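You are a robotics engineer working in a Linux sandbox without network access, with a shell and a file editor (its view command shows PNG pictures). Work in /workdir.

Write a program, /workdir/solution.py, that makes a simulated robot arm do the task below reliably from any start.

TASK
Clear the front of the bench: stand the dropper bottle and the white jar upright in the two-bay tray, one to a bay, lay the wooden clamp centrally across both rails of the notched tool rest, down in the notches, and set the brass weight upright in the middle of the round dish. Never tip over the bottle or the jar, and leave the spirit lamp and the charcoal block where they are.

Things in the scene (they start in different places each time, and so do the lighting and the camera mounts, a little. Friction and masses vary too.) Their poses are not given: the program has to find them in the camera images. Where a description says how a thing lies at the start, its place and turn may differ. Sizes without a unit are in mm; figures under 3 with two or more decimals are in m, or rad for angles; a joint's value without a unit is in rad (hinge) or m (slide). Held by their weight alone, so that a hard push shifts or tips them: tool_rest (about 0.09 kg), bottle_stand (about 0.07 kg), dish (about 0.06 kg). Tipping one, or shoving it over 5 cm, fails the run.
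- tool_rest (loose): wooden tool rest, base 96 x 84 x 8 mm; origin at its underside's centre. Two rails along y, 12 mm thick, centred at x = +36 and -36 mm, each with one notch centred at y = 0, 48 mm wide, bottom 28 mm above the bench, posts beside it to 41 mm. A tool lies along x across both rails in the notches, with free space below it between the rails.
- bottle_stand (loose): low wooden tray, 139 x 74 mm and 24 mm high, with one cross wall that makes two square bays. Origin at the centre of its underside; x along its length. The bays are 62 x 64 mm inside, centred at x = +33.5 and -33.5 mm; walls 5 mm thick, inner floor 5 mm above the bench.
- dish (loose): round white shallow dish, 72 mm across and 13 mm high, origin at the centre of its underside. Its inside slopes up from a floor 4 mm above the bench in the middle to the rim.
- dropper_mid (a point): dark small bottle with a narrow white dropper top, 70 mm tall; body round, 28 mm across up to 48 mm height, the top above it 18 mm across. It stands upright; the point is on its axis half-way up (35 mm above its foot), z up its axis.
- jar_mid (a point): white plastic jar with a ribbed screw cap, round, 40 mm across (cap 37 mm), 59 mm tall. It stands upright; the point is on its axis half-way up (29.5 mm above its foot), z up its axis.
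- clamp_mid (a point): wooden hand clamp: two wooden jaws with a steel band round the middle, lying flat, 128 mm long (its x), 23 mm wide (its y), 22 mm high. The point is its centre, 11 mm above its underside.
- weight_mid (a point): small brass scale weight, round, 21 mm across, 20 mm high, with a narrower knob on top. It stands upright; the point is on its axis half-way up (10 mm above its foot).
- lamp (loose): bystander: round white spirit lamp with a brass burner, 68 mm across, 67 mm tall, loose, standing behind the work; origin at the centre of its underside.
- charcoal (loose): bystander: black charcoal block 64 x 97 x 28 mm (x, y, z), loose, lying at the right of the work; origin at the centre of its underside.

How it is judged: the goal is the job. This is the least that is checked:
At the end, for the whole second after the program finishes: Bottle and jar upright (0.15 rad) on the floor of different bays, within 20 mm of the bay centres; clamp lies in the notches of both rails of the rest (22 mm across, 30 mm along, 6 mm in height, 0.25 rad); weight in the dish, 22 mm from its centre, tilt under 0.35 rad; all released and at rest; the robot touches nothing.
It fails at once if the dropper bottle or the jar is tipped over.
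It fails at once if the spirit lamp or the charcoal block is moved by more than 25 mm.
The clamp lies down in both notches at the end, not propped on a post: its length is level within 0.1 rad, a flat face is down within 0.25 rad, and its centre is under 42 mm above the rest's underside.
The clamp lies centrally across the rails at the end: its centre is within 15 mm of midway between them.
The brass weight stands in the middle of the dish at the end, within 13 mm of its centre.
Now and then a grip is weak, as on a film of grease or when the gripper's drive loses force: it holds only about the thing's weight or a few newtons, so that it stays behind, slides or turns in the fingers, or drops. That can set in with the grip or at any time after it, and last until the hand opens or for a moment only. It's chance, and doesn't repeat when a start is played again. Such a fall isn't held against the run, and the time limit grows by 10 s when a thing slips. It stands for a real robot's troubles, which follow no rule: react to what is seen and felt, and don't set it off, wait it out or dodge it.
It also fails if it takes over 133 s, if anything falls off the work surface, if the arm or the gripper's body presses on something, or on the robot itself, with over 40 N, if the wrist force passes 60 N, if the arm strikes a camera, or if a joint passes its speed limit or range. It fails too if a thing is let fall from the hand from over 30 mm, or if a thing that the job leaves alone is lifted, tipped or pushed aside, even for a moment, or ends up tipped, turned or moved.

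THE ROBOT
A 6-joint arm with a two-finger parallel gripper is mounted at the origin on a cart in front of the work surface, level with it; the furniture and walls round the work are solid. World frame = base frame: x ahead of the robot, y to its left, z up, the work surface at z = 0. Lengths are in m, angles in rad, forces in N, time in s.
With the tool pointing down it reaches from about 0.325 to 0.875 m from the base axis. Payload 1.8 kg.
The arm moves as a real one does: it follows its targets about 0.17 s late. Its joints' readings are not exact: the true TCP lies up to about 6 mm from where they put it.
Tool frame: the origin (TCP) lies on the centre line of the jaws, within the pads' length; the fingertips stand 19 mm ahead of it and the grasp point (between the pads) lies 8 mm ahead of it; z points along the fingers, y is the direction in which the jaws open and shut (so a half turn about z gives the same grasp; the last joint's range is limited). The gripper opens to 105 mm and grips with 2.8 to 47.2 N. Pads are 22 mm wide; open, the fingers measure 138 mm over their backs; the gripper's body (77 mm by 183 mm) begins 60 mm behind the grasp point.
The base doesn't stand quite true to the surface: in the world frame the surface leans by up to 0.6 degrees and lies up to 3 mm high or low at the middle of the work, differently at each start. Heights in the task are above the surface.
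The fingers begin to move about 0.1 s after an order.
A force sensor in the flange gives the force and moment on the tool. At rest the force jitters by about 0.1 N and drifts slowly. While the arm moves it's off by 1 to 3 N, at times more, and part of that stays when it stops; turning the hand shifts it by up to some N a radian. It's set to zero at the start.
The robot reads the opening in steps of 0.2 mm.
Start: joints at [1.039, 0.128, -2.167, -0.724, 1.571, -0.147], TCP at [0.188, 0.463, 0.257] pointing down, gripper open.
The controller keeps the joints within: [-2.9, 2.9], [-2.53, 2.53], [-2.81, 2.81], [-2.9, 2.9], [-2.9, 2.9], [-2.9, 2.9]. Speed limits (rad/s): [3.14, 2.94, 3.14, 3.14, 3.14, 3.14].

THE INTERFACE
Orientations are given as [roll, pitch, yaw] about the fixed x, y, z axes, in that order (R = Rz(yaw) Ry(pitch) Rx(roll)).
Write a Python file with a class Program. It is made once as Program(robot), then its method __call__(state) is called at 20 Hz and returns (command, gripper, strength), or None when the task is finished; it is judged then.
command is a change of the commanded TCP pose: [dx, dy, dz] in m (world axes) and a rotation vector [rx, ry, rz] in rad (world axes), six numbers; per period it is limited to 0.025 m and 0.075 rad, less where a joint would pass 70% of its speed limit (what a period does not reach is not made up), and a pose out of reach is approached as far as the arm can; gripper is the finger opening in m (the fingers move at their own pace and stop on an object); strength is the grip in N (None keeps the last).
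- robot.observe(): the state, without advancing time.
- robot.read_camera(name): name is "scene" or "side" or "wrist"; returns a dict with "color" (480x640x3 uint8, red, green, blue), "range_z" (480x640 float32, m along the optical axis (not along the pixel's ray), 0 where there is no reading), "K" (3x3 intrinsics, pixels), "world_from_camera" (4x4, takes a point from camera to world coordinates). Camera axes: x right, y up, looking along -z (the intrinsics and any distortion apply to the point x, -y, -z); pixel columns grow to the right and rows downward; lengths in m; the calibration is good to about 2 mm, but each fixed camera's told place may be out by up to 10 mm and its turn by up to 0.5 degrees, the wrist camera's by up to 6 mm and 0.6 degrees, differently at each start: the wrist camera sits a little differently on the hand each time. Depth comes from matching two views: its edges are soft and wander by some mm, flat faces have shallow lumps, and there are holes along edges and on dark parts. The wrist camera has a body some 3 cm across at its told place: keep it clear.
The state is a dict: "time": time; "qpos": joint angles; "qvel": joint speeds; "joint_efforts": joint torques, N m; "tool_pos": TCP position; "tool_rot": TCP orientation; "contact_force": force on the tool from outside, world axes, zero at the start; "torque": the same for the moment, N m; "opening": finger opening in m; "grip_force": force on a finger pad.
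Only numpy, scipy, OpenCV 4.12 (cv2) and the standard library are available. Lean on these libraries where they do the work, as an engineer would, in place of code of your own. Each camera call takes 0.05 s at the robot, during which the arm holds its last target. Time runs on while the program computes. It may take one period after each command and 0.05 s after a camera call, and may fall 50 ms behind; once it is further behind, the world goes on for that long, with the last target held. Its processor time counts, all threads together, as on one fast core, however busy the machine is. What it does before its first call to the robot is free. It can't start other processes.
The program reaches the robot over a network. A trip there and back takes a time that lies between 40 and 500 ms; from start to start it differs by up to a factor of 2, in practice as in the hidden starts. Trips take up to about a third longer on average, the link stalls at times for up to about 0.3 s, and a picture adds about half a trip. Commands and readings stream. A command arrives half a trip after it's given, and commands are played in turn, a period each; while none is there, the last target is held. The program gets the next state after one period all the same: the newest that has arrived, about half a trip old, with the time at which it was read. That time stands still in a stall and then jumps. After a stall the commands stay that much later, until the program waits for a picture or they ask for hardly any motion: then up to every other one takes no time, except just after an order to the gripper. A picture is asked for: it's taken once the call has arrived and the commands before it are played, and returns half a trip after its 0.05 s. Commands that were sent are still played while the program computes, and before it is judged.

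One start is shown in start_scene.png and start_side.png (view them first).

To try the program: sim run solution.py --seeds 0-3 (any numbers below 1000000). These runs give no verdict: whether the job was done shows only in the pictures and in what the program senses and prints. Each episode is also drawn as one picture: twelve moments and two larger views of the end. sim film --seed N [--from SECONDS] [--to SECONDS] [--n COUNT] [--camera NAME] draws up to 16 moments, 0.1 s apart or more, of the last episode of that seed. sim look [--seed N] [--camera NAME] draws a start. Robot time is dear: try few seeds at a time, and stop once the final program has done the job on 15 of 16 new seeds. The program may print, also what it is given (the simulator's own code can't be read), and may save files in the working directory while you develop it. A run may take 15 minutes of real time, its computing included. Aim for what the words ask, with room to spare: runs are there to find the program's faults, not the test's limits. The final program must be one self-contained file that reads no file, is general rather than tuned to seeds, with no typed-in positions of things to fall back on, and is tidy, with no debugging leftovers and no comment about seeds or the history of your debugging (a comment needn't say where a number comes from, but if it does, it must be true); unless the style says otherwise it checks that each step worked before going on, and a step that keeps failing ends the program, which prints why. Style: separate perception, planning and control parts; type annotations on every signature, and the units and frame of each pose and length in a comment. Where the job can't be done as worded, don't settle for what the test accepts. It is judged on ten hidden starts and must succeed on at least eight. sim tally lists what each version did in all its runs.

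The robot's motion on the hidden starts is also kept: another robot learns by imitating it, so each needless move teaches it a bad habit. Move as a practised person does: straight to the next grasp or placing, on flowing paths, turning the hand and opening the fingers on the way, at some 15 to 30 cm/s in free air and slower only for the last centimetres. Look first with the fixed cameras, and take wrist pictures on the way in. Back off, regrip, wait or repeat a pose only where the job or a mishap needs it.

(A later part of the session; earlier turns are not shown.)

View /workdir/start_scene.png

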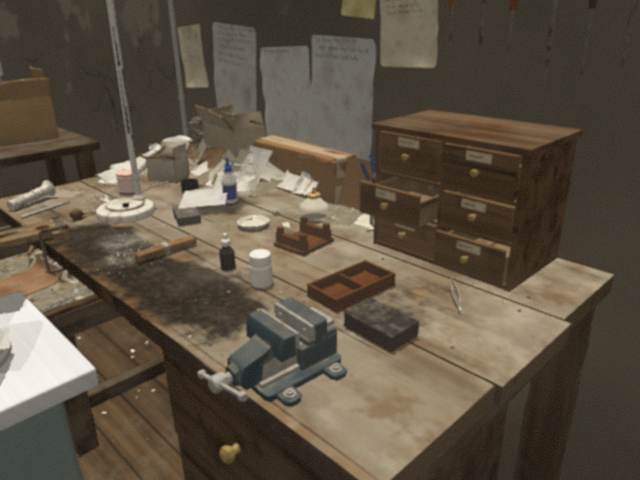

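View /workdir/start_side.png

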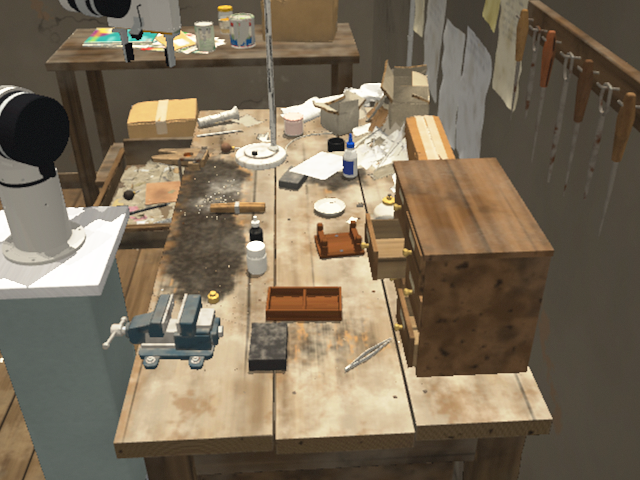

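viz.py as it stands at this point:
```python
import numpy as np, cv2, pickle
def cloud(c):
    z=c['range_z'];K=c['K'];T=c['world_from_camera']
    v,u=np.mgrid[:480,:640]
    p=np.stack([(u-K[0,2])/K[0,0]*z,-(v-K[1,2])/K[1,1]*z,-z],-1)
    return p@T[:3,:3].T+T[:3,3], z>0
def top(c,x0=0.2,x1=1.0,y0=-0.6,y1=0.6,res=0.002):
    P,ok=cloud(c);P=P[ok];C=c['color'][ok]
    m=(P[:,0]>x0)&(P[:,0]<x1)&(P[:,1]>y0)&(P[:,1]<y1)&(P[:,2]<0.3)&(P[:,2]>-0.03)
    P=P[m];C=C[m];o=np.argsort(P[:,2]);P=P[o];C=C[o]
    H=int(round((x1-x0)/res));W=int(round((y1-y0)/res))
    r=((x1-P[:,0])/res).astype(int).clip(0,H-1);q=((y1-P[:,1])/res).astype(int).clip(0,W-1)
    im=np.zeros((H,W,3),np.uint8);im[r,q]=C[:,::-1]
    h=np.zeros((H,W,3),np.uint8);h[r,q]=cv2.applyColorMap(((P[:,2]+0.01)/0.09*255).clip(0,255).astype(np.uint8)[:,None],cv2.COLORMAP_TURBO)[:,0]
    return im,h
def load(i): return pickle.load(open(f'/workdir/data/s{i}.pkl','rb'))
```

```bash
cd /workdir; cat > solution.py <<'E'
"""Clear the front of the bench: bottle and jar to the tray, clamp to the rest, weight to the dish.

The fixed cameras find everything roughly. A wrist picture on the way in to each grasp and each
placing makes that exact, and one taken while the fingers open checks the result.

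Units: m, rad, s and N, except that the shape tables are written in mm.
Frames:
  world  the robot's base frame, as its joints tell it.
  bench  the world frame with z measured from the bench top; used unless a comment says otherwise.
  hand   origin at the TCP, x towards the wrist camera, y along the jaws' travel, z up the hand
         (the tool frame after a half turn about its x).
  thing  origin at the middle of the thing's bounding box, z up when it stands, x along its length.
A pose is [x, y, z, yaw, pitch] with the rotation Rz(yaw) Ry(pitch): the jaws' travel stays level.
"""
from __future__ import annotations

import itertools
from collections import Counter
from dataclasses import dataclass
from typing import Any, Callable, Generator, Iterable, Sequence

import cv2
import numpy as np
from scipy.optimize import least_squares
from scipy.signal import fftconvolve
from scipy.spatial.transform import Rotation

Array = np.ndarray
Pose = np.ndarray  # [x, y, z in m, yaw, pitch in rad]
Command = tuple[Array, float, float]  # TCP step (m and rad, world), opening (m), grip (N)
Steps = Generator[Command, None, Any]

X, Y, Z, YAW, PITCH = range(5)


class Mishap(Exception):
    """A step did not work; it may be tried again."""


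class GiveUp(Exception):
    """The job cannot be finished."""


# ======================================================================================
# Geometry and models
# ======================================================================================

def rotation(pose: Pose) -> Array:
    """Rotation matrices (..., 3, 3) of poses (..., 5)."""
    cy, sy = np.cos(pose[..., YAW]), np.sin(pose[..., YAW])
    cp, sp = np.cos(pose[..., PITCH]), np.sin(pose[..., PITCH])
    rows = [cy * cp, -sy, cy * sp, sy * cp, cy, sy * sp, -sp, np.zeros_like(sp), cp]
    return np.stack(rows, -1).reshape(*pose.shape[:-1], 3, 3)


def to_local(pose: Pose, points: Array) -> Array:
    """Points (n, 3) in m, from the parent frame into the frame of each pose (..., 5)."""
    return (points - pose[..., None, :3]) @ rotation(pose)


def to_parent(pose: Pose, points: Array) -> Array:
    """Points in m, from the frame of one pose into its parent frame."""
    return points @ rotation(pose).T + pose[:3]


def transform(matrix: Array, points: Array) -> Array:
    """Points (..., 3) in m, moved by a 4x4 matrix."""
    return points @ matrix[:3, :3].T.astype(points.dtype) + matrix[:3, 3].astype(points.dtype)


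def raised(pose: Pose, height: float) -> Pose:
    """The pose moved up by `height` m."""
    return pose + np.array([0.0, 0.0, height, 0.0, 0.0])


def wrapped(angle: float, period: float = 2 * np.pi) -> float:
    """The equivalent angle nearest zero, rad."""
    return (angle + period / 2) % period - period / 2


def box_distance(x: Array, y: Array, z: Array, box: Array) -> Array:
    """Signed distance in m from points to the box [x0, x1, y0, y1, z0, z1]."""
    gaps = [np.maximum(float(box[2 * i]) - v, v - float(box[2 * i + 1])) for i, v in enumerate((x, y, z))]
    outside = np.sqrt(sum(np.maximum(gap, 0) ** 2 for gap in gaps))
    return outside + np.minimum(np.maximum(np.maximum(gaps[0], gaps[1]), gaps[2]), 0)


class Shape:
    """A thing's surface, as a union of boxes that is mirrored in x and y or spun about z."""

    SPACING = 0.004  # m between surface samples

    def __init__(self, name: str, colour: str, boxes: Sequence[Sequence[float]]) -> None:
        """Each box is in mm: (x0, x1, y0, y1, top), or (r0, r1, top) for a round thing."""
        self.name, self.colour, self.round = name, colour, len(boxes[0]) == 3
        table = np.array(boxes) / 1000
        # Half extents in m, thing frame.
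        self.half = np.array([table[:, 1].max(), table[:, -2].max(), table[:, -1].max() / 2])
        self.boxes = np.array([[*row[:2], *((-1, 1) if self.round else row[2:4]),
                                -self.half[Z], row[-1] - self.half[Z]] for row in table])
        self.boxes[:, [0, 2]] = np.where(self.boxes[:, [0, 2]] == 0, -1, self.boxes[:, [0, 2]])
        self.samples, self.normals = self._sample_surface()  # m and unit vectors, thing frame

    def distance(self, points: Array) -> Array:
        """Signed distance in m from points (..., 3) in the thing frame to the surface."""
        x, y, z = np.moveaxis(points, -1, 0)
        x, y = (np.hypot(x, y), np.zeros_like(y)) if self.round else (np.abs(x), np.abs(y))
        return np.minimum.reduce([box_distance(x, y, z, box) for box in self.boxes])

    def _sample_surface(self) -> tuple[Array, Array]:
        counts = np.ceil(self.half / self.SPACING).astype(int) + 1
        axes = [(np.arange(-n, n) + 0.45) * self.SPACING for n in counts]
        grid = np.stack(np.meshgrid(*axes), -1).reshape(-1, 3)
        near = grid[np.abs(self.distance(grid)) < self.SPACING / 2]
        normals = np.stack([self.distance(near + d) - self.distance(near - d) for d in 1e-5 * np.eye(3)], -1)
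        normals /= np.linalg.norm(normals, axis=1, keepdims=True) + 1e-12
        return near - normals * self.distance(near)[:, None], normals


TRAY = Shape("tray", "red", [(0, 69.5, 0, 37, 5), (0, 69.5, 32, 37, 24), (64.5, 69.5, 0, 37, 24),
                             (0, 2.5, 0, 37, 22)])
REST = Shape("tool rest", "red", [(0, 48, 0, 42, 8), (30, 42, 0, 40, 28), (30, 42, 24, 38, 41)])
DISH = Shape("dish", "white", [(0, 35, 5), (28, 35, 8), (31.5, 36, 12.5)])
JAR = Shape("jar", "white", [(0, 19.5, 38), (0, 18.3, 59)])
BOTTLE = Shape("bottle", "black", [(0, 14, 38), (0, 9, 59), (0, 4, 70)])
CLAMP = Shape("clamp", "tan", [(0, 64, 0, 10.5, 21), (0, 5, 0, 11.5, 22)])
WEIGHT = Shape("weight", "brass", [(0, 10.5, 13.5), (0, 6, 20)])
SHAPES = (TRAY, REST, JAR, DISH, BOTTLE, CLAMP, WEIGHT)  # in the order they are searched for


@dataclass(frozen=True)
class Errand:
    """Where an item goes and how it is held."""

    fixture: Shape
    seats: tuple[float, ...]  # m along the fixture's x: where the item may go
    floor: float  # m above the fixture's underside: what the item rests on
    tolerance: float  # m from the seat, level: how near counts as done
    tips: float  # m above the item's foot: where the fingertips go


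ERRANDS = {
    BOTTLE: Errand(TRAY, (-0.0335, 0.0335), 0.005, 0.017, 0.025),
    JAR: Errand(TRAY, (-0.0335, 0.0335), 0.005, 0.015, 0.025),
    CLAMP: Errand(REST, (0.0,), 0.028, 0.010, 0.005),
    WEIGHT: Errand(DISH, (0.0,), 0.0045, 0.008, 0.005),
}

# The hand, in m, hand frame.
FINGERTIP_Z = -0.019
GRASP_Z = -0.008
PAD_HALF_WIDTH = 0.011
PAD_TOP_Z = 0.0257
PAD_THICKNESS = 0.0088
FULL_OPENING = 0.105


def hand_boxes(opening: float) -> Array:
    """Fingers, body, wrist camera and wrist as boxes that are open upwards; m, hand frame."""
    inner, outer = opening / 2, opening / 2 + 0.017
    return np.array([[-PAD_HALF_WIDTH, PAD_HALF_WIDTH, inner, outer, FINGERTIP_Z, 1],
                     [-PAD_HALF_WIDTH, PAD_HALF_WIDTH, -outer, -inner, FINGERTIP_Z, 1],
                     [-0.039, 0.039, -0.092, 0.092, 0.052, 1],
                     [0.030, 0.099, -0.028, 0.012, 0.116, 1],
                     [-0.055, 0.055, -0.055, 0.055, 0.170, 1]])


def hand_matrix(state: dict[str, Any]) -> Array:
    """The 4x4 world-from-hand matrix of a robot state."""
    matrix = np.eye(4)
    matrix[:3, :3] = Rotation.from_euler("xyz", state["tool_rot"]).as_matrix() * [1, -1, -1]
    matrix[:3, 3] = state["tool_pos"]
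    return matrix


@dataclass(frozen=True)
class Load:
    """An item between the fingers."""

    shape: Shape
    pose: Pose  # hand frame

    def box(self) -> Array:
        """Its bounding box, open upwards; m, hand frame."""
        points = to_parent(self.pose, self.shape.samples)
        low, high = points.min(0), points.max(0)
        return np.array([low[X], high[X], low[Y], high[Y], low[Z], 1])


# ======================================================================================
# Perception
# ======================================================================================

# The part of the room that is looked at: m, bench frame.
REGION_LOW = np.array([0.25, -0.42, -0.04])
REGION_HIGH = np.array([0.82, 0.42, 0.50])
VOTE_CELL = np.array([0.005, 0.005, 0.008])  # m, cells of the search grid
VOTE_LAYERS = 12
CLUTTER_CELL = 0.006  # m


def camera_points(picture: dict[str, Any], stride: int) -> tuple[Array, Array]:
    """Every `stride`-th pixel as a point (m, camera frame), and which of them are trustworthy."""
    depth, intrinsics = picture["range_z"], picture["K"].astype(np.float32)
    window = np.ones((5, 5), np.uint8)
    jump = cv2.dilate(depth, window) - cv2.erode(np.where(depth > 0, depth, np.float32(9)), window)
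    depth, jump = depth[::stride, ::stride], jump[::stride, ::stride]
    rows, columns = (np.arange(n, dtype=np.float32) * stride for n in depth.shape)
    points = np.stack([(columns - intrinsics[0, 2]) / intrinsics[0, 0] * depth,
                       (intrinsics[1, 2] - rows[:, None]) / intrinsics[1, 1] * depth, -depth], -1)
    return points.reshape(-1, 3), ((depth > 0) & (jump < 0.045 * depth)).ravel()


def in_region(points: Array) -> Array:
    """Which points (m, bench frame) lie in the part of the room that is looked at."""
    return np.logical_and.reduce([(v > low) & (v < high) for v, low, high in zip(points.T, REGION_LOW, REGION_HIGH)])


def levelling(points: Array, pivot: Array) -> Array:
    """The 4x4 bench-from-world matrix that turns the bench top level about `pivot` (m, world)."""
    low = points[np.abs(points[:, Z]) < 0.025]
    if len(low) < 500:
        raise Mishap("the bench top is not in the picture")
    low = low[::len(low) // 3000 + 1].astype(float) - pivot
    design = np.c_[low[:, :2], np.ones(len(low))]
    plane = np.array([0.0, 0.0, np.percentile(low[:, Z], 35)])
    for band in (0.008, 0.005, 0.003, 0.002, 0.002):
        flat = np.abs(low[:, Z] - design @ plane) < band
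        plane = np.linalg.lstsq(design[flat], low[flat, Z], rcond=None)[0]
    matrix = np.eye(4)
    matrix[:3, :3] = Rotation.from_rotvec([-plane[1], plane[0], 0]).as_matrix()
    matrix[:3, 3] = np.array([pivot[X], pivot[Y], -plane[2]]) - matrix[:3, :3] @ pivot
    return matrix


def colour_classes(colours: Array, on_bench: Array) -> dict[str, Array]:
    """Which RGB values belong to each class, judged against the bench to cancel the lighting."""
    logs = np.log(colours.astype(np.float32) + 4)
    bench = logs[on_bench][::7]
    red, green, blue = (logs - np.median(bench[bench[:, 1] >= np.median(bench[:, 1])], axis=0)).T
    warm, yellow = red - green, green - blue
    neutral = (warm < 0.0) & (warm > -0.17) & (yellow < -0.02)
    dark = (green < -0.8) & (warm < 0.12) & (warm > -0.2)
    return {"red": (warm > 0.21) & (warm > 0.8 * yellow),
            "tan": (warm > 0.06) & (warm < 0.26) & (yellow > 0.11) & (yellow > warm) & (yellow < 2.8 * warm),
            "brass": (yellow > 0.2) & (yellow > 2.3 * warm),
            "white": neutral & (green > -0.8),
            "black": dark,
            "plain": neutral | dark}


class WristMount:
    """Where the wrist camera really sits, measured from the open fingers in its picture."""

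    def __init__(self, picture: dict[str, Any], state: dict[str, Any]) -> None:
        """`picture` and `state` are taken with the arm at rest and the hand open."""
        self.told = np.linalg.inv(hand_matrix(state)) @ picture["world_from_camera"]  # hand from camera
        points, good = camera_points(picture, 1)
        points = transform(self.told, points[good & (points[:, Z] > -0.2)])
        errors = [self._finger_error(points, side, state["opening"]) for side in (-1, 1)]
        error = np.mean(errors, axis=0)  # m, hand frame
        if not np.linalg.norm(error) < 0.015:
            raise GiveUp("the wrist camera does not show the fingers where they should be")
        self.true = self.told.copy()  # hand from camera
        self.true[:3, 3] -= error

    @staticmethod
    def _finger_error(points: Array, side: int, opening: float) -> Array:
        """How far three faces of one finger appear from where they are; m, hand frame."""
        x, y, z = (points[points[:, Y] * side > 0.03] * [1, side, 1]).T
        shank = (z > 0.038) & (z < 0.055)
        behind = np.percentile(x[shank], 85) - x
        inner = np.median(y[shank & (behind > 0.004) & (behind < 0.014)])
        front = np.median(x[(z > -0.005) & (z < 0.018) & (y > inner - 0.005) & (y < inner + 0.003)])
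        top = np.median(z[(y > inner - 0.006) & (y < inner - 0.002) & (z > 0.015)
                          & (x > front - 0.018) & (x < front - 0.003)])
        return np.array([front - PAD_HALF_WIDTH, side * (inner - opening / 2 - PAD_THICKNESS), top - PAD_TOP_Z])


class View:
    """One picture as coloured points above the bench top."""

    def __init__(self, picture: dict[str, Any], state: dict[str, Any], mount: WristMount | None = None) -> None:
        """`mount` is given for a wrist picture."""
        self.depth, self.intrinsics = picture["range_z"], picture["K"]
        if mount is None:
            stride, camera, hand = 1, picture["world_from_camera"], hand_matrix(state)
            pivot, margin = (REGION_LOW + REGION_HIGH) / 2 * [1, 1, 0], 0.04
        else:
            stride, hand = 2, picture["world_from_camera"] @ np.linalg.inv(mount.told)
            camera, pivot, margin = hand @ mount.true, hand[:3, 3], 0.002
        points, good = camera_points(picture, stride)
        areas = (points[:, Z] * stride / self.intrinsics[0, 0]) ** 2
        points = transform(camera, points)
        kept = np.flatnonzero(good & in_region(points))
        level = levelling(points[kept], pivot)
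        self.camera, self.hand = level @ camera, level @ hand  # bench from camera, bench from hand
        self.bench_z = hand[Z, 3] - self.hand[Z, 3]  # m, world: the bench top under the TCP

        points = transform(level, points[kept])
        colours = cv2.blur(picture["color"], (3, 3))[::stride, ::stride].reshape(-1, 3)[kept]
        classes = colour_classes(colours, np.abs(points[:, Z]) < 0.003)
        above = np.flatnonzero(points[:, Z] > 0.003)
        local = self.in_hand_frame(points[above]).T
        gaps = [box_distance(*local, box) for box in hand_boxes(state["opening"])]
        above = above[np.minimum.reduce(gaps) > margin]
        self.points = points[above]  # m, bench frame
        self.areas = areas[kept][above]  # m^2 that each point covers
        self.classes = {name: mask[above] for name, mask in classes.items()}

    def in_hand_frame(self, points: Array) -> Array:
        """Points in m, from the bench frame into the hand frame."""
        return transform(np.linalg.inv(self.hand), points)

    def coloured_like(self, shape: Shape) -> Array:
        """Which points could belong to `shape`, in light or in shade."""
        return self.classes["plain" if shape.colour in ("white", "black") else shape.colour]

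    def depth_beyond(self, points: Array) -> Array:
        """How far in m the picture sees past each point (bench frame); NaN where it can't tell."""
        x, y, z = transform(np.linalg.inv(self.camera), points).T
        depth = np.maximum(-z, 1e-3)
        columns = np.rint(self.intrinsics[0, 2] + self.intrinsics[0, 0] * x / depth).astype(int)
        rows = np.rint(self.intrinsics[1, 2] - self.intrinsics[1, 1] * y / depth).astype(int)
        inside = (rows >= 0) & (rows < self.depth.shape[0]) & (columns >= 0) & (columns < self.depth.shape[1])
        read = np.where(inside, self.depth[rows * inside, columns * inside], 0)
        return np.where(read > 0, read - depth, np.nan)

    def evidence(self, shape: Shape, pose: Pose, in_hand: bool = False) -> tuple[float, float]:
        """The shares of the surface facing the camera that are seen there, and seen not to be."""
        points, normals = to_parent(pose, shape.samples), shape.normals @ rotation(pose).T
        if in_hand:
            points, normals = transform(self.hand, points), normals @ self.hand[:3, :3].T
        sight = self.camera[:3, 3] - points
        facing = np.sum(sight * normals, axis=1) > 0.35 * np.linalg.norm(sight, axis=1)
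        beyond = self.depth_beyond(points[facing])
        return float(np.mean(np.abs(beyond) < 0.004)), float(np.mean(beyond > 0.007))

    def confirms(self, shape: Shape, pose: Pose, in_hand: bool = False) -> bool:
        """Whether the picture shows the thing at this pose (bench frame, or hand frame)."""
        seen, missing = self.evidence(shape, pose, in_hand)
        return seen > 0.25 and missing < 0.25 * seen


def fit(shape: Shape, points: Array, guess: Pose, offsets: dict[int, Iterable[float]]) -> Pose:
    """The pose, in the points' frame, that lays the surface through most of them.

    `offsets` names the pose's free coordinates and the changes (m or rad) to start from.
    """
    free = list(offsets)
    steps = np.array(list(itertools.product(*offsets.values())))
    starts = np.tile(guess, (len(steps), 1))
    starts[:, free] += steps
    few = points[::len(points) // 120 + 1]
    costs = np.minimum(np.abs(shape.distance(to_local(starts.astype(np.float32), few))), 0.005).sum(1)
    pose = starts[np.argmin(costs + 0.01 * np.abs(steps[:, :2]).sum(1))]
    many = points[::len(points) // 500 + 1].astype(float)
    scale = np.array([0.001, 0.001, 0.001, 0.02, 0.02])[free]

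    def residuals(change: Array) -> Array:
        moved = pose.copy()
        moved[free] += change * scale
        return np.r_[shape.distance(to_local(moved, many)) * 1000, 0.1 * change]

    best = least_squares(residuals, np.zeros(len(free)), loss="cauchy", ftol=1e-3, xtol=1e-3, max_nfev=15)
    pose[free] += best.x * scale
    return pose


def spread(limit: float, count: int) -> Array:
    """`count` values from -limit to +limit."""
    return np.linspace(-limit, limit, count)


def fit_standing(shape: Shape, points: Array, guess: Pose, reach: float) -> Pose:
    """Fit a thing that stands as it should, within `reach` m of the guess."""
    shifts = spread(reach, 7 if reach > 0.01 else 3)
    offsets: dict[int, Iterable[float]] = {X: shifts, Y: shifts}
    if shape in ERRANDS:
        offsets[Z] = [0.0]
    if not shape.round:
        offsets[YAW] = spread(8 * reach, 3)
    return fit(shape, points, guess * [1, 1, 1, 1, 0], offsets)


def fit_tumbled(shape: Shape, points: Array, guess: Pose) -> Pose:
    """Fit an item that may lie or lean any way near the guess."""
    centre = np.median(points, axis=0)
    start = np.array([centre[X], centre[Y], centre[Z] - 0.7 * shape.half[Y], guess[YAW], 0.0])
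    pitches = [0.5, 1.0, np.pi / 2, 2.1] if shape.round else spread(0.6, 7)
    yaws = np.arange(16) * np.pi / 8 if shape.round else spread(0.4, 5)
    return fit(shape, points, start, {X: spread(0.006, 3), Y: spread(0.006, 3), Z: [0.0], YAW: yaws, PITCH: pitches})


def locate_load(view: View, load: Load) -> Load | None:
    """The item as it now sits between the fingers, or None if it is not there."""
    shape = load.shape
    points = view.in_hand_frame(view.points[view.coloured_like(shape)])
    points = points[(np.abs(points[:, Y]) < shape.half[Y] + 0.002)
                    & (np.linalg.norm(points, axis=1) < 2 * shape.half.max() + 0.02)]
    if len(points) < 30:
        return None
    near = points[shape.distance(to_local(load.pose, points)) < 0.008]
    if len(near) > 30:
        pose = fit(shape, near, load.pose, {X: [0.0], Z: spread(0.004, 5)})
        if view.evidence(shape, pose, in_hand=True)[1] < 0.05 and view.confirms(shape, pose, in_hand=True):
            return Load(shape, pose)
    pose = fit(shape, points, load.pose,
               {X: spread(0.008, 3), Z: np.arange(-0.04, 0.01, 0.005), PITCH: spread(1.5, 21)})
    return Load(shape, pose) if view.confirms(shape, pose, in_hand=True) else None


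class Finder:
    """Searches whole pictures for one thing, by correlating its shape with points of its colour."""

    def __init__(self, shape: Shape) -> None:
        self.shape = shape
        yaws = [0.0] if shape.round else np.arange(12) * np.pi / 12
        self.standing = [self._template(np.array([0, 0, shape.half[Z], yaw, 0])) for yaw in yaws]
        self.lying = [self._template(np.array([0, 0, shape.half[X], yaw, np.pi / 2]))
                      for yaw in np.arange(8) * np.pi / 4 if shape.round and shape in ERRANDS]

    def _template(self, pose: Pose) -> tuple[Pose, Array]:
        """A point on the shape counts for this pose, one well off it but close by counts against."""
        cells = int((np.linalg.norm(self.shape.half) + 0.025) / VOTE_CELL[X])
        across = np.arange(-cells, cells + 1)
        grid = np.stack(np.meshgrid(across, across, np.arange(VOTE_LAYERS) + 0.5, indexing="ij"), -1) * VOTE_CELL
        distance = self.shape.distance(to_local(pose, grid))
        close_by = distance.min(axis=2, keepdims=True) < 0.025
        return pose, (np.clip((0.011 - distance) / 0.006, -1, 1) * close_by).astype(np.float32)

    def search(self, points: Array, areas: Array, may_lie: bool) -> Pose | None:
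        """The thing's rough pose among points (m, bench frame) of the given areas (m^2), if any."""
        if len(points) < 10:
            return None
        origin = points.min(0) * [1, 1, 0] - [0.02, 0.02, 0]
        cells = ((points - origin) / VOTE_CELL).astype(int)
        cells[:, Z] = np.minimum(cells[:, Z], VOTE_LAYERS - 1)
        votes = np.zeros(cells.max(0) + [5, 5, 1], np.float32)
        np.add.at(votes, tuple(cells.T), areas)
        best, found = 0.05 * len(self.shape.samples) * Shape.SPACING ** 2, None
        for pose, template in self.standing + (self.lying if may_lie else []):
            scores = fftconvolve(votes, template[::-1, ::-1, :votes.shape[2]], "same", axes=(0, 1)).sum(2)
            if scores.max() > best:
                best, found = scores.max(), pose.copy()
                found[:2] = origin[:2] + (np.array(np.unravel_index(scores.argmax(), scores.shape)) + 0.5) * VOTE_CELL[:2]
        return found


class Scene:
    """What is known of the bench: the things' poses, and everything else as obstacle points."""

    def __init__(self) -> None:
        self.finders = {shape: Finder(shape) for shape in SHAPES}
        self.poses: dict[Shape, Pose] = {}  # bench frame; a thing that is lost or in the hand has none
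        self.exact: set[Shape] = set()  # things whose pose comes from a wrist picture
        self.moved: set[Shape] = set()  # items that the hand has touched
        self.clutter = np.zeros((0, 3), np.float32)  # m, bench frame

    def forget(self, shape: Shape) -> None:
        """Drop a thing's pose."""
        self.poses.pop(shape, None)
        self.exact.discard(shape)

    def unexplained(self, points: Array, margin: float, but: Shape | None = None) -> Array:
        """Which points (bench frame) lie over `margin` m from all known things, bar `but`."""
        free = np.ones(len(points), bool)
        for shape, pose in self.poses.items():
            if shape is not but:
                near = self._near(shape, pose, points, margin if shape in self.exact else 2.5 * margin)
                free[near] = False
        return free

    @staticmethod
    def _near(shape: Shape, pose: Pose, points: Array, margin: float) -> Array:
        """Indices of the points (bench frame) within `margin` m of the thing."""
        radius = np.linalg.norm(shape.half) + margin
        close = np.flatnonzero((np.abs(points[:, X] - pose[X]) < radius) & (np.abs(points[:, Y] - pose[Y]) < radius))
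        return close[shape.distance(to_local(pose.astype(np.float32), points[close])) < margin]

    def search(self, views: Sequence[View], shapes: Iterable[Shape]) -> None:
        """Look for these things anywhere in the pictures."""
        for shape in shapes:
            points = np.vstack([view.points[view.classes[shape.colour]] for view in views])
            areas = np.concatenate([view.areas[view.classes[shape.colour]] for view in views])
            usable = self.unexplained(points, 0.004) & (points[:, Z] < 0.12)
            if shape is not DISH:
                usable &= points[:, Z] > 0.006
            pose = self.finders[shape].search(points[usable], areas[usable], shape in self.moved)
            if pose is not None:
                self.poses[shape] = pose

    def refine(self, view: View, shape: Shape) -> bool:
        """Measure a thing in a wrist picture, near where it is expected; True if it is there."""
        guess = self.poses[shape]
        reach = 0.004 if shape in self.exact else 0.018
        points = view.points[view.coloured_like(shape)]
        points = points[self._near(shape, guess, points, reach + 0.012)]
        points = points[self.unexplained(points, 0.002, but=shape)]
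        if len(points) > 30:
            pose = fit_standing(shape, points, guess if not guess[PITCH] else self._stood_up(shape, guess), reach)
            if shape in self.moved and not self._fits_well(view, shape, pose):
                pose = max(pose, fit_tumbled(shape, points, guess),
                           key=lambda p: np.dot(view.evidence(shape, p), [1, -2]))
            if view.confirms(shape, pose):
                self.poses[shape] = pose
                self.exact.add(shape)
                return True
        return False

    @staticmethod
    def _stood_up(shape: Shape, pose: Pose) -> Pose:
        """The thing standing on the bench at the same place."""
        return np.array([pose[X], pose[Y], shape.half[Z], pose[YAW], 0.0])

    @staticmethod
    def _fits_well(view: View, shape: Shape, pose: Pose) -> bool:
        """Whether next to nothing in the picture speaks against this pose."""
        seen, missing = view.evidence(shape, pose)
        return seen > 0.25 and missing < 0.08 * seen

    def note_clutter(self, view: View, load: Load | None = None, clear_stale: bool = True) -> None:
        """Take up the obstacles in a picture, and drop those it sees through."""
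        points = view.points[view.points[:, Z] > 0.008]
        if load is not None:
            points = points[load.shape.distance(to_local(load.pose, view.in_hand_frame(points))) > 0.012]
        old = self.clutter[~(view.depth_beyond(self.clutter) > 0.006)] if clear_stale else self.clutter
        points = np.vstack([old, points.astype(np.float32)])
        points = points[np.argsort(-points[:, Z])]
        cells = ((points[:, :2] - REGION_LOW[:2]) / CLUTTER_CELL).astype(int)
        tops = points[np.unique(cells[:, X] * 1000 + cells[:, Y], return_index=True)[1]]
        self.clutter = tops[self.unexplained(tops, 0.008)]

    def obstacles(self, but: Shape | None = None) -> Array:
        """Points (m, bench frame) on everything that stands on the bench, bar one thing."""
        things = [to_parent(pose, shape.samples[shape.normals[:, Z] > -0.5][::2])
                  for shape, pose in self.poses.items() if shape is not but]
        return np.vstack([self.clutter, *things]).astype(np.float32)

    def seats(self, item: Shape) -> list[Pose]:
        """The poses (bench frame) at which the item may stand in its fixture."""
        errand = ERRANDS[item]
        base = self.poses[errand.fixture]
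        height = errand.floor + item.half[Z] - errand.fixture.half[Z]
        return [np.r_[to_parent(base, np.array([x, 0, height])), base[YAW], 0] for x in errand.seats]

    def free_seats(self, item: Shape) -> list[Pose]:
        """The item's seats that no other item has taken."""
        others = [pose for shape, pose in self.poses.items()
                  if shape in ERRANDS and shape is not item and ERRANDS[shape].fixture is ERRANDS[item].fixture]
        return [seat for seat in self.seats(item) if all(np.hypot(*(pose - seat)[:2]) > 0.03 for pose in others)]

    def is_done(self, item: Shape) -> bool:
        """Whether the item has been seen standing properly in its fixture."""
        errand = ERRANDS[item]
        if item not in self.exact or errand.fixture not in self.poses:
            return False
        errors = [self.poses[item] - seat for seat in self.free_seats(item)]
        return any(np.hypot(error[X], error[Y]) < errand.tolerance and abs(error[Z]) < 0.004
                   and abs(error[PITCH]) < (0.12 if item.round else 0.06)
                   and (item.round or abs(wrapped(error[YAW], np.pi)) < 0.15) for error in errors)


# ======================================================================================
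# Planning
# ======================================================================================

WANTED_CLEARANCE = 0.018  # m round the hand and its load
LEAST_CLEARANCE = 0.002  # m
APPROACH_GAP = 0.009  # m between each pad and an item on the way in
RELEASE_GAP = 0.004  # m that each finger opens to let go
TIP_HEIGHT = 0.004  # m: the least height of the fingertips over what an item rests on
RELEASE_HEIGHT = 0.0005  # m above its seat at which an item is let go
MAX_PITCH = 0.85  # rad
MAX_TWIST = 2.4  # rad of the hand's yaw from the arm's direction
WRIST_HEIGHT = 0.27  # m from the TCP up the hand to the arm's wrist
REACH = (0.34, 0.85)  # m from the base axis to the wrist

PERIOD = 0.05  # s between commands
SPEED = 0.28  # m/s in free air
CLOSE_SPEED = 0.035  # m/s at the end of a way in
ACCELERATION = 0.9  # m/s^2
TURN_RADIUS = 0.24  # m of travel that count as much as one radian of turn


@dataclass(frozen=True)
class Choice:
    """A pose for the hand, and how poor it is."""

    hand: Pose  # bench frame
    cost: float


def clearances(poses: Array, boxes: Array, obstacles: Array) -> Array:
    """Distance in m from each box (hand frame) to the obstacles, for each hand pose: (poses, boxes)."""
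    radius = 0.13 + 0.2 * np.abs(np.sin(poses[:, PITCH])).max()
    low, high = poses[:, :3].min(0) - [radius, radius, 0.11], poses[:, :3].max(0) + radius
    x, y, z = obstacles.T
    near = obstacles[(x > low[X]) & (x < high[X]) & (y > low[Y]) & (y < high[Y]) & (z > low[Z])]
    x, y, z = np.ascontiguousarray(np.moveaxis(to_local(poses.astype(np.float32), near), -1, 0))
    result = np.full((len(poses), len(boxes)), 2 * WANTED_CLEARANCE)
    for column, box in enumerate(boxes):
        close = np.nonzero((z > box[4] - 2 * WANTED_CLEARANCE) & (x > box[0] - 2 * WANTED_CLEARANCE)
                           & (x < box[1] + 2 * WANTED_CLEARANCE) & (y > box[2] - 2 * WANTED_CLEARANCE)
                           & (y < box[3] + 2 * WANTED_CLEARANCE))
        np.minimum.at(result[:, column], close[0], box_distance(x[close], y[close], z[close], box))
    return result


def reachable(hand: Pose) -> bool:
    """Whether the arm can hold the hand at this pose (bench frame)."""
    wrist = to_parent(hand, np.array([0, 0, WRIST_HEIGHT]))
    return (REACH[0] < np.hypot(wrist[X], wrist[Y]) < REACH[1] and abs(hand[PITCH]) <= MAX_PITCH
            and abs(hand[YAW] - np.arctan2(wrist[Y], wrist[X])) < MAX_TWIST)


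def choose(hands: Iterable[Pose], now: Pose, opening: float, obstacles: Array) -> Choice | None:
    """The hand pose with the best mix of room round it and little motion from `now`."""
    poses = np.array([hand for hand in hands if reachable(hand)])
    if not len(poses):
        return None
    room = clearances(poses, hand_boxes(opening), obstacles)
    travel = np.linalg.norm(poses[:, :2] - now[:2], axis=1)
    turn = np.abs(poses[:, 3:] - now[3:]).sum(1)
    costs = (travel + 0.02 * turn + 0.08 * np.maximum(turn - travel / TURN_RADIUS, 0)
             + 0.04 * np.maximum(np.abs(poses[:, YAW]) - 0.4, 0) + 0.1 * np.abs(poses[:, PITCH])
             + 0.6 * (np.maximum(1 - room / WANTED_CLEARANCE, 0) ** 2).sum(1))
    costs[room.min(1) < LEAST_CLEARANCE] = np.inf
    best = np.argmin(costs)
    return Choice(poses[best], float(costs[best])) if np.isfinite(costs[best]) else None


def any_yaw(now: Pose) -> Array:
    """Yaws in rad all the way round, the present one among them."""
    return now[YAW] + np.arange(-14, 15) * np.pi / 12


def lowest_tip(hand: Pose) -> float:
    """Height in m of the fingertips' lowest corner, bench frame."""
    return hand[Z] + FINGERTIP_Z * np.cos(hand[PITCH]) - PAD_HALF_WIDTH * abs(np.sin(hand[PITCH]))


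def extent(shape: Shape, pose: Pose) -> tuple[float, float]:
    """Heights in m of a thing's lowest and highest point, bench frame."""
    heights = to_parent(pose, shape.samples)[:, Z]
    return float(heights.min()), float(heights.max())


def grasp_poses(item: Shape, pose: Pose, now: Pose) -> list[Pose]:
    """Hand poses (bench frame) from which the item can be set down upright or level."""
    if item.round and not pose[PITCH]:
        angles = [(yaw, 0.0) for yaw in any_yaw(now)]
    else:
        leans = [-pose[PITCH] / 2] if item.round else [-pose[PITCH] / 2 + lean for lean in spread(0.45, 7)]
        angles = [(wrapped(pose[YAW]) + k * np.pi, (pose[PITCH] + lean) * (-1) ** k)
                  for k in range(-2, 3) for lean in leans]
    grip = to_parent(pose, np.array([0, 0, ERRANDS[item].tips + GRASP_Z - FINGERTIP_Z - item.half[Z]]))
    floor = max(extent(item, pose)[0], 0.0)
    hands = []
    for yaw, pitch in angles:
        hand = np.r_[to_parent(np.r_[grip, yaw, pitch], np.array([0, 0, -GRASP_Z])), yaw, pitch]
        hands.append(raised(hand, max(floor + TIP_HEIGHT - lowest_tip(hand), 0)))
    return hands


def load_after_grasp(item: Shape, pose: Pose, hand: Pose) -> Load:
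    """Where an item at `pose` ends up in the hand at `hand` (both bench frame) as the jaws shut."""
    x, _, z = to_local(hand, pose[None, :3])[0]
    pitch = pose[PITCH] * np.sign(np.cos(pose[YAW] - hand[YAW])) - hand[PITCH]
    return Load(item, np.array([x, 0.0, z, 0.0, pitch]))


def placing_poses(load: Load, seats: Iterable[Pose], now: Pose) -> list[Pose]:
    """Hand poses (bench frame) that stand the load on one of the seats."""
    pitch = -load.pose[PITCH] if abs(load.pose[PITCH]) > 0.03 else 0.0
    hands = []
    for seat in seats:
        floor = seat[Z] - load.shape.half[Z]
        for yaw in any_yaw(now) if load.shape.round else seat[YAW] + np.arange(-2, 3) * np.pi:
            hand = np.r_[to_parent(np.r_[seat[:3], yaw, pitch], -load.pose[:3]), yaw, pitch]
            hands.append(raised(hand, max(floor + 0.002 - lowest_tip(hand), RELEASE_HEIGHT)))
    return hands


def approach_opening(item: Shape) -> float:
    """The opening in m with which the fingers go round an item."""
    return 2 * (item.half[Y] + APPROACH_GAP)


def plan_grasp(scene: Scene, item: Shape, now: Pose) -> Choice | None:
    """The best grasp of an item, if there is room for one."""
    return choose(grasp_poses(item, scene.poses[item], now), now, approach_opening(item), scene.obstacles(but=item))


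def plan_placing(scene: Scene, load: Load, now: Pose) -> Choice | None:
    """The best hand pose for letting go of the load, if there is room for one."""
    if ERRANDS[load.shape].fixture not in scene.poses:
        return None
    opening = 2 * (load.shape.half[Y] + RELEASE_GAP)
    return choose(placing_poses(load, scene.free_seats(load.shape), now), now, opening, scene.obstacles(but=load.shape))


def plan_next(scene: Scene, items: Iterable[Shape], now: Pose) -> tuple[Shape, Pose] | None:
    """The item that is handiest to take next, and the hand's pose (bench frame) for it."""
    options = [(grasp, item) for item in items if item in scene.poses and ERRANDS[item].fixture in scene.poses
               and (grasp := plan_grasp(scene, item, now))]
    if not options:
        return None
    grasp, item = min(options, key=lambda option: option[0].cost)
    return item, grasp.hand


def curve(start: Pose, goal: Pose, rise: float, fall: float, top: float | None = None) -> Array:
    """Poses along a path: `rise` m straight up, an arch whose guide points are at height `top`
    (none: a plain bend), and `fall` m straight down. Bench frame."""
    first, last = raised(start, rise), raised(goal, fall)
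    if top is None:
        guides = first + (last - first) * [0.6, 0.6, 0.3, 0.6, 0.6], raised(last, (first - last)[Z] * 0.35)
    else:
        guides = raised(first, max(top - first[Z], 0)), raised(last, max(top - last[Z], 0))
    t = np.linspace(0, 1, 61)[:, None]
    arch = (1 - t) ** 3 * first + 3 * t * (1 - t) * ((1 - t) * guides[0] + t * guides[1]) + t ** 3 * last
    radius = np.hypot(arch[:, X], arch[:, Y])
    arch[:, :2] *= np.maximum(min(REACH[0], radius[0], radius[-1]) / radius, 1)[:, None]
    return np.vstack([np.linspace(start, first, 16)[:-1], arch, np.linspace(last, goal, 16)[1:]])


def plan_hover(goal: Pose, height: float, boxes: Array, obstacles: Array) -> Pose:
    """The lowest pose at least `height` m over the goal that has room all round."""
    poses = np.array([raised(goal, height + extra) for extra in np.arange(6) * 0.01])
    room = np.minimum(clearances(poses, boxes, obstacles).min(1), WANTED_CLEARANCE)
    return poses[np.argmax(room)]


def plan_route(start: Pose, goal: Pose, rise: float, boxes: Array, obstacles: Array) -> Array:
    """The lowest arch from start to goal, after a lift of `rise` m or more, that keeps clear."""
    best, best_lack = None, np.inf
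    for extra_rise, extra_top in ((0, 0.02), (0, 0.04), (0.01, 0.06), (0.025, 0.08), (0.045, 0.11), (0.07, 0.15)):
        lift = rise + extra_rise
        top = max(start[Z] + lift - (0.02 if lift == 0 else 0), goal[Z]) + extra_top
        path = curve(start, goal, lift, 0.0, top)
        probes = path[15:76:3]
        room = clearances(probes, boxes, obstacles)
        from_ends = [np.linalg.norm(probes[:, :2] - end[:2], axis=1)[:, None] for end in (start, goal)]
        wanted = np.minimum(np.minimum(room[0] + 0.3 * from_ends[0], room[-1] + 0.3 * from_ends[1]), WANTED_CLEARANCE)
        lack = float((wanted - room).max())
        if lack < best_lack:
            best, best_lack = path, lack
        if lack < 0.002:
            break
    if best_lack > WANTED_CLEARANCE - LEAST_CLEARANCE:
        raise Mishap("there is no clear way for the hand")
    return best


def timed(path: Array, gentle_end: bool) -> Array:
    """One pose per period along a path, from rest to rest, within the speed and acceleration limits."""
    scaled = path * [1, 1, 1, TURN_RADIUS, TURN_RADIUS]
    along = np.r_[0, np.cumsum(np.linalg.norm(np.diff(scaled, axis=0), axis=1) + 1e-9)]
    s = np.linspace(0, along[-1], 200)
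    points = np.stack([np.interp(s, along, column) for column in scaled.T], -1)
    bend = np.linalg.norm(np.gradient(np.gradient(points, s, axis=0), s, axis=0), axis=1)
    limit = np.minimum(SPEED ** 2, 1.5 * ACCELERATION / (bend + 1e-6))  # speed squared
    if gentle_end:
        limit = np.minimum(limit, (CLOSE_SPEED + 5 * np.maximum(s[-1] - s - 0.003, 0)) ** 2)
    limit[[0, -1]] = 0
    ramp = 2 * ACCELERATION * s
    limit = np.minimum(np.minimum.accumulate(limit - ramp) + ramp,
                       np.minimum.accumulate((limit + ramp)[::-1])[::-1] - ramp)
    speed = np.sqrt(np.maximum(limit, 0))
    times = np.r_[0, np.cumsum(2 * np.diff(s) / (speed[1:] + speed[:-1]))]
    ticks = np.linspace(0, times[-1], int(np.ceil(times[-1] / PERIOD)) + 1)[1:]
    return np.stack([np.interp(np.interp(ticks, times, s), along, column) for column in path.T], -1)


# ======================================================================================
# Control
# ======================================================================================

GRIP = 15.0  # N
CONTACT_FORCE = 7.0  # N of change that mean the hand or its load has met something
SLIP_TRAVEL = 0.0015  # m that the fingers close further when an item slips
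MAX_TRIES = 5


class Arm:
    """Streams hand poses and finger orders to the robot."""

    def __init__(self, state: dict[str, Any]) -> None:
        self.state = state
        self.bench_z = 0.0  # m, world: the bench top near the hand
        self.opening = FULL_OPENING  # m, as ordered
        self._target = hand_matrix(state)  # world from hand, as ordered
        self._pose = self.measured()  # world frame, as ordered

    @property
    def pose(self) -> Pose:
        """The hand's ordered pose, bench frame."""
        return raised(self._pose, -self.bench_z)

    def measured(self) -> Pose:
        """The hand's pose as last read, bench frame."""
        _, pitch, yaw = self.state["tool_rot"]
        return raised(np.r_[self.state["tool_pos"], yaw, pitch], -self.bench_z)

    def step(self, pose: Pose) -> Command:
        """The command that takes the hand's target to `pose` (bench frame)."""
        self._pose = raised(pose, self.bench_z)
        turn = Rotation.from_matrix(rotation(pose) @ self._target[:3, :3].T).as_rotvec()
        shift = self._pose[:3] - self._target[:3, 3]
        self._target[:3, :3], self._target[:3, 3] = rotation(pose), self._pose[:3]
        return np.r_[shift, turn], self.opening, GRIP

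    def follow(self, poses: Array, stop: Callable[[], bool] | None = None) -> Steps:
        """Go through poses, a period each; returns False if `stop` cut that short."""
        for pose in poses:
            if stop is not None and stop():
                return False
            yield self.step(pose)
        return True

    def wait(self, until: Callable[[], bool], longest: float) -> Steps:
        """Hold still until a condition is met, `longest` s at most; returns whether it was."""
        for _ in range(round(longest / PERIOD)):
            if until():
                return True
            yield self.step(self.pose)
        return until()

    def travel(self, path: Array, opening: float, after: float, stop: Callable[[], bool] | None = None) -> Steps:
        """Follow a path in free air, setting the opening (m) once `after` m from its start."""
        poses = timed(path, gentle_end=False)
        leaving = np.cumprod(np.linalg.norm(poses[:, :3] - path[0, :3], axis=1) < after).astype(bool)
        if not (yield from self.follow(poses[leaving], stop)):
            return False
        self.opening = opening
        return (yield from self.follow(poses[~leaving], stop))

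    def descend(self, path: Array, stop: Callable[[], bool] | None = None) -> Steps:
        """Follow a way in and come to rest; returns False if a touch or `stop` ended it early."""
        calm = self.state["contact_force"]

        def touched() -> bool:
            return bool(np.linalg.norm(self.state["contact_force"] - calm) > CONTACT_FORCE)

        def arrived() -> bool:
            return bool(np.linalg.norm((self.measured() - self.pose)[:3]) < 0.006)

        finished = yield from self.follow(timed(path, gentle_end=True), lambda: touched() or bool(stop and stop()))
        if finished:
            yield from self.wait(lambda: touched() or arrived(), 1.0)
        if touched():
            height = max(self.measured()[Z] - self.pose[Z], 0)
            yield from self.follow(np.linspace(self.pose, raised(self.pose, height), 3)[1:])
        return finished

    def close(self) -> Steps:
        """Shut the fingers; returns whether they came to rest with a firm grip."""
        self.opening = 0.0
        recent = [self.state["opening"]]

        def gripping() -> bool:
            recent.append(self.state["opening"])
            return self.state["grip_force"] > 0.6 * GRIP and abs(recent[-1] - recent[-2]) < 0.0005

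        return (yield from self.wait(gripping, 1.3))

    def release(self, opening: float) -> Steps:
        """Order the fingers to open to `opening` m, and give them time to start."""
        self.opening = opening
        yield from self.follow(np.tile(self.pose, (4, 1)))


class Program:
    """Runs the job: looks, picks the next item, moves it, and checks each step."""

    def __init__(self, robot: Any) -> None:
        self.scene = Scene()
        self.robot = robot
        self.arm = Arm(robot.observe())
        self.mount: WristMount | None = None
        self.steps = self._job()

    def __call__(self, state: dict[str, Any]) -> Command | None:
        self.arm.state = state
        try:
            return next(self.steps, None)
        except GiveUp as reason:
            print(f"Stopping, the job is not done: {reason}.")
            return None

    def _job(self) -> Steps:
        self.mount = WristMount(self.robot.read_camera("wrist"), self.arm.state)
        for view in self._look_with_fixed_cameras():
            self.scene.note_clutter(view, clear_stale=False)
        failures: Counter[str] = Counter()
        while items := [item for item in ERRANDS if not self.scene.is_done(item)]:
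            plan = plan_next(self.scene, items, self.arm.pose)
            task = f"moving the {plan[0].name}" if plan else f"finding a way to move the {items[0].name}"
            try:
                if plan is None:
                    yield from self._look_again(items, failures[task])
                else:
                    load = yield from self._pick(*plan)
                    yield from self._place(load)
            except Mishap as mishap:
                print(f"{self.arm.state['time']:.1f} s, {task}: {mishap}.")
                failures[task] += 1
                if failures[task] >= MAX_TRIES:
                    yield from self._withdraw()
                    raise GiveUp(f"{task} failed {MAX_TRIES} times, last because {mishap}") from mishap
        yield from self._withdraw()
        print(f"{self.arm.state['time']:.1f} s: all four things were seen in their places.")

    def _lost(self) -> list[Shape]:
        """The things with no known pose."""
        return [shape for shape in SHAPES if shape not in self.scene.poses]

    def _look_with_fixed_cameras(self) -> list[View]:
        """Search both fixed cameras' pictures for whatever has no known pose."""
        views = [View(self.robot.read_camera(name), self.arm.state) for name in ("side", "scene")]
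        self.scene.search(views, self._lost())
        return views

    def _wrist_view(self) -> View:
        """Take a wrist picture, and the bench's height from it."""
        picture = self.robot.read_camera("wrist")
        self.arm.state = self.robot.observe()
        view = View(picture, self.arm.state, self.mount)
        self.arm.bench_z = view.bench_z
        return view

    def _update(self, view: View, wanted: Sequence[Shape], load: Load | None = None) -> None:
        """Measure the wanted things afresh, with any rough ones close by, and note the obstacles."""
        scene = self.scene
        if load is None:
            scene.search([view], self._lost())
        rough = [shape for shape, pose in scene.poses.items() if shape not in scene.exact and shape not in wanted
                 and np.hypot(*(pose - self.arm.pose)[:2]) < 0.11 + shape.half[X]]
        for shape in [*wanted, *rough]:
            if shape in scene.poses and not scene.refine(view, shape) and view.evidence(shape, scene.poses[shape])[1] > 0.4:
                scene.forget(shape)
                scene.search([view], [shape])
                if shape in scene.poses:
                    scene.refine(view, shape)
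        scene.note_clutter(view, load)

    def _rise_needed(self) -> float:
        """How far in m the hand must go straight up to be clear of any item between the fingers."""
        hand = self.arm.pose
        tops = [extent(shape, pose)[1] for shape, pose in self.scene.poses.items()
                if shape in ERRANDS and np.hypot(*(pose - hand)[:2]) < 0.04]
        return max([top + 0.008 - lowest_tip(hand) for top in tops] + [0.0])

    def _go_empty(self, goal: Pose, opening: float) -> Steps:
        """Take the empty hand to a pose in free air, setting the opening (m) on the way."""
        rise = self._rise_needed()
        path = plan_route(self.arm.pose, goal, rise, hand_boxes(opening), self.scene.obstacles())
        yield from self.arm.travel(path, opening, after=rise)

    def _withdraw(self) -> Steps:
        """Lift the hand clear of the work."""
        start = self.arm.pose
        yield from self.arm.follow(timed(np.linspace(start, raised(start, self._rise_needed() + 0.04), 9), False))

    def _look_again(self, items: Sequence[Shape], tries: int) -> Steps:
        """Search for what is missing or hemmed in: with the fixed cameras, then from above."""
        if self._lost():
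            self._look_with_fixed_cameras()
            if plan_next(self.scene, items, self.arm.pose):
                return
        known = [pose[:2] for pose in self.scene.poses.values()] or [(REGION_LOW + REGION_HIGH)[:2] / 2]
        spots = [self.arm.pose[:2], *(np.mean(known, axis=0) + [-0.04, y] for y in (0.0, -0.14, 0.14))]
        yield from self._go_empty(np.r_[spots[tries % len(spots)], 0.24, 0.0, 0.0], FULL_OPENING)
        self._update(self._wrist_view(), items)
        if not plan_next(self.scene, items, self.arm.pose):
            lost = ", ".join(shape.name for shape in self._lost())
            raise Mishap(f"not found: {lost}" if lost else "there is no room for the fingers")

    def _pick(self, item: Shape, grasp: Pose) -> Steps:
        """Go to the item, measure it on the way in, and grip it; returns the load."""
        scene, arm, opening = self.scene, self.arm, approach_opening(item)
        depth = extent(item, scene.poses[item])[1] - lowest_tip(grasp)  # m of the item above the fingertips
        yield from self._go_empty(plan_hover(grasp, max(depth + 0.025, 0.05), hand_boxes(opening), scene.obstacles()), opening)
        view = self._wrist_view()
        self._update(view, [item])
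        if item not in scene.exact or not view.confirms(item, scene.poses[item]):
            scene.forget(item)
            raise Mishap("it is not where it was expected")
        choice = plan_grasp(scene, item, arm.pose)
        if choice is None:
            raise Mishap("there is no room for the fingers")
        depth = extent(item, scene.poses[item])[1] - lowest_tip(choice.hand)
        way_in = self._way_in(choice.hand, depth + 0.005, hand_boxes(opening), scene.obstacles())
        scene.moved.add(item)
        if not (yield from arm.descend(way_in)):
            raise Mishap("the hand met something on the way in")
        firm = yield from arm.close()
        if not firm or abs(arm.state["opening"] - 2 * item.half[Y]) > 0.010:
            yield from arm.release(opening)
            yield from arm.wait(lambda: arm.state["opening"] > opening - 0.003, 1.0)
            raise Mishap("the fingers missed it" if firm else "the grip is weak")
        load = load_after_grasp(item, scene.poses[item], arm.measured())
        scene.forget(item)
        return load

    def _way_in(self, goal: Pose, straight: float, boxes: Array, obstacles: Array) -> Array:
        """The path from here down to the goal, its last `straight` m vertical."""
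        start = self.arm.pose
        if np.hypot(*(goal - start)[:2]) < 0.03 and np.abs(goal - start)[3:].max() < 0.3:
            return curve(start, goal, 0.0, min(straight, 0.8 * (start - goal)[Z]))
        over = plan_route(start, raised(goal, straight + 0.015), 0.0, boxes, obstacles)
        return np.vstack([over, np.linspace(over[-1], goal, 16)[1:]])

    def _place(self, load: Load) -> Steps:
        """Carry the load to its fixture, measure both on the way in, set it down and check it."""
        scene, arm, item = self.scene, self.arm, load.shape
        fixture = ERRANDS[item].fixture
        depth = 2 * fixture.half[Z] - ERRANDS[item].floor  # m that the item goes down into the fixture
        rise = max(2 * item.half[Z] - ERRANDS[item].tips, 0.02)
        width = arm.state["opening"]

        def slipped() -> bool:
            return arm.state["opening"] < width - SLIP_TRAVEL

        for _ in range(MAX_TRIES):
            goal, boxes = self._placing(load), np.vstack([hand_boxes(width), load.box()])
            hover = plan_hover(goal, max(depth + 0.022, 0.04), boxes, scene.obstacles())
            arrived = yield from arm.travel(plan_route(arm.pose, hover, rise, boxes, scene.obstacles()), 0.0, 0.0, slipped)
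            view = self._wrist_view()
            rise, width = 0.0, arm.state["opening"]
            load = locate_load(view, load) if width > 0.002 else None
            self._update(view, [fixture], load)
            if load is None:
                raise Mishap("it slipped out of the fingers")
            if arrived:
                break
        goal, boxes = self._placing(load), np.vstack([hand_boxes(width), load.box()])
        yield from arm.descend(self._way_in(goal, depth + 0.005, boxes, scene.obstacles()), slipped)
        yield from self._let_go(load, width)
        if not scene.is_done(item):
            raise Mishap(f"it does not stand properly in the {fixture.name}")

    def _placing(self, load: Load) -> Pose:
        """The hand's pose (bench frame) for letting go of the load."""
        choice = plan_placing(self.scene, load, self.arm.pose)
        if choice is None:
            raise GiveUp(f"there is no way to put the {load.shape.name} in its place")
        return choice.hand

    def _let_go(self, load: Load, width: float) -> Steps:
        """Open the fingers from `width` m, and see where the item has come to rest."""
        item, hand = load.shape, self.arm.pose
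        opening = max(width, 2 * item.half[Y]) + 2 * RELEASE_GAP
        yield from self.arm.release(opening)
        self.scene.poses[item] = np.r_[to_parent(hand, load.pose[:3]), hand[YAW], 0.0]
        self._update(self._wrist_view(), [item])
        yield from self.arm.wait(lambda: self.arm.state["opening"] > opening - 0.004, 1.0)
E
cat > t1.py <<'E'
from viz import *
import time, solution as S, sys, glob
np.set_printoptions(precision=3,suppress=True,linewidth=200)
def draw(im,view,poses):
    for sh,p in poses.items():
        x,y,z=S.transform(np.linalg.inv(view.camera),S.to_parent(p,sh.samples[::3])).T;K=view.intrinsics
        u=(K[0,2]+K[0,0]*x/-z).astype(int);v=(K[1,2]-K[1,1]*y/-z).astype(int);m=(u>=0)&(u<640)&(v>=0)&(v<480)
        im[v[m],u[m]]=[(0,255,0),(255,255,0),(0,0,255),(255,0,0),(255,0,255),(255,0,0),(0,0,255)][S.SHAPES.index(sh)]
    return im
if __name__=='__main__':
  ims=[];sc=S.Scene()
  for i in range(12):
    d=load(i);t=time.process_time();m=S.WristMount(d['wrist'],d['state']);t1=time.process_time()
    vs=[S.View(d[n],d['state']) for n in('side','scene')];t2=time.process_time()
    sc.poses={};sc.clutter=sc.clutter[:0];sc.search(vs,S.SHAPES);t3=time.process_time()
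    for v in vs: sc.note_clutter(v,clear_stale=False)
    t4=time.process_time()
    p=S.plan_next(sc,S.ERRANDS,np.array([.188,.463,.257,1.186,0]));t5=time.process_time()
    print(i,np.diff([t,t1,t2,t3,t4,t5]),len(sc.clutter),(m.true-m.told)[:3,3],len(sc.poses),p[0].name,p[1])
    ims.append(draw(d['side']['color'][...,::-1].copy(),vs[0],sc.poses)[130:390,140:440])
  cv2.imwrite('t.png',cv2.resize(np.vstack([np.hstack(ims[i*4:i*4+4]) for i in range(3)]),None,fx=1.6,fy=1.6))
E
OMP_NUM_THREADS=1 OPENBLAS_NUM_THREADS=1 python3 t1.py
```

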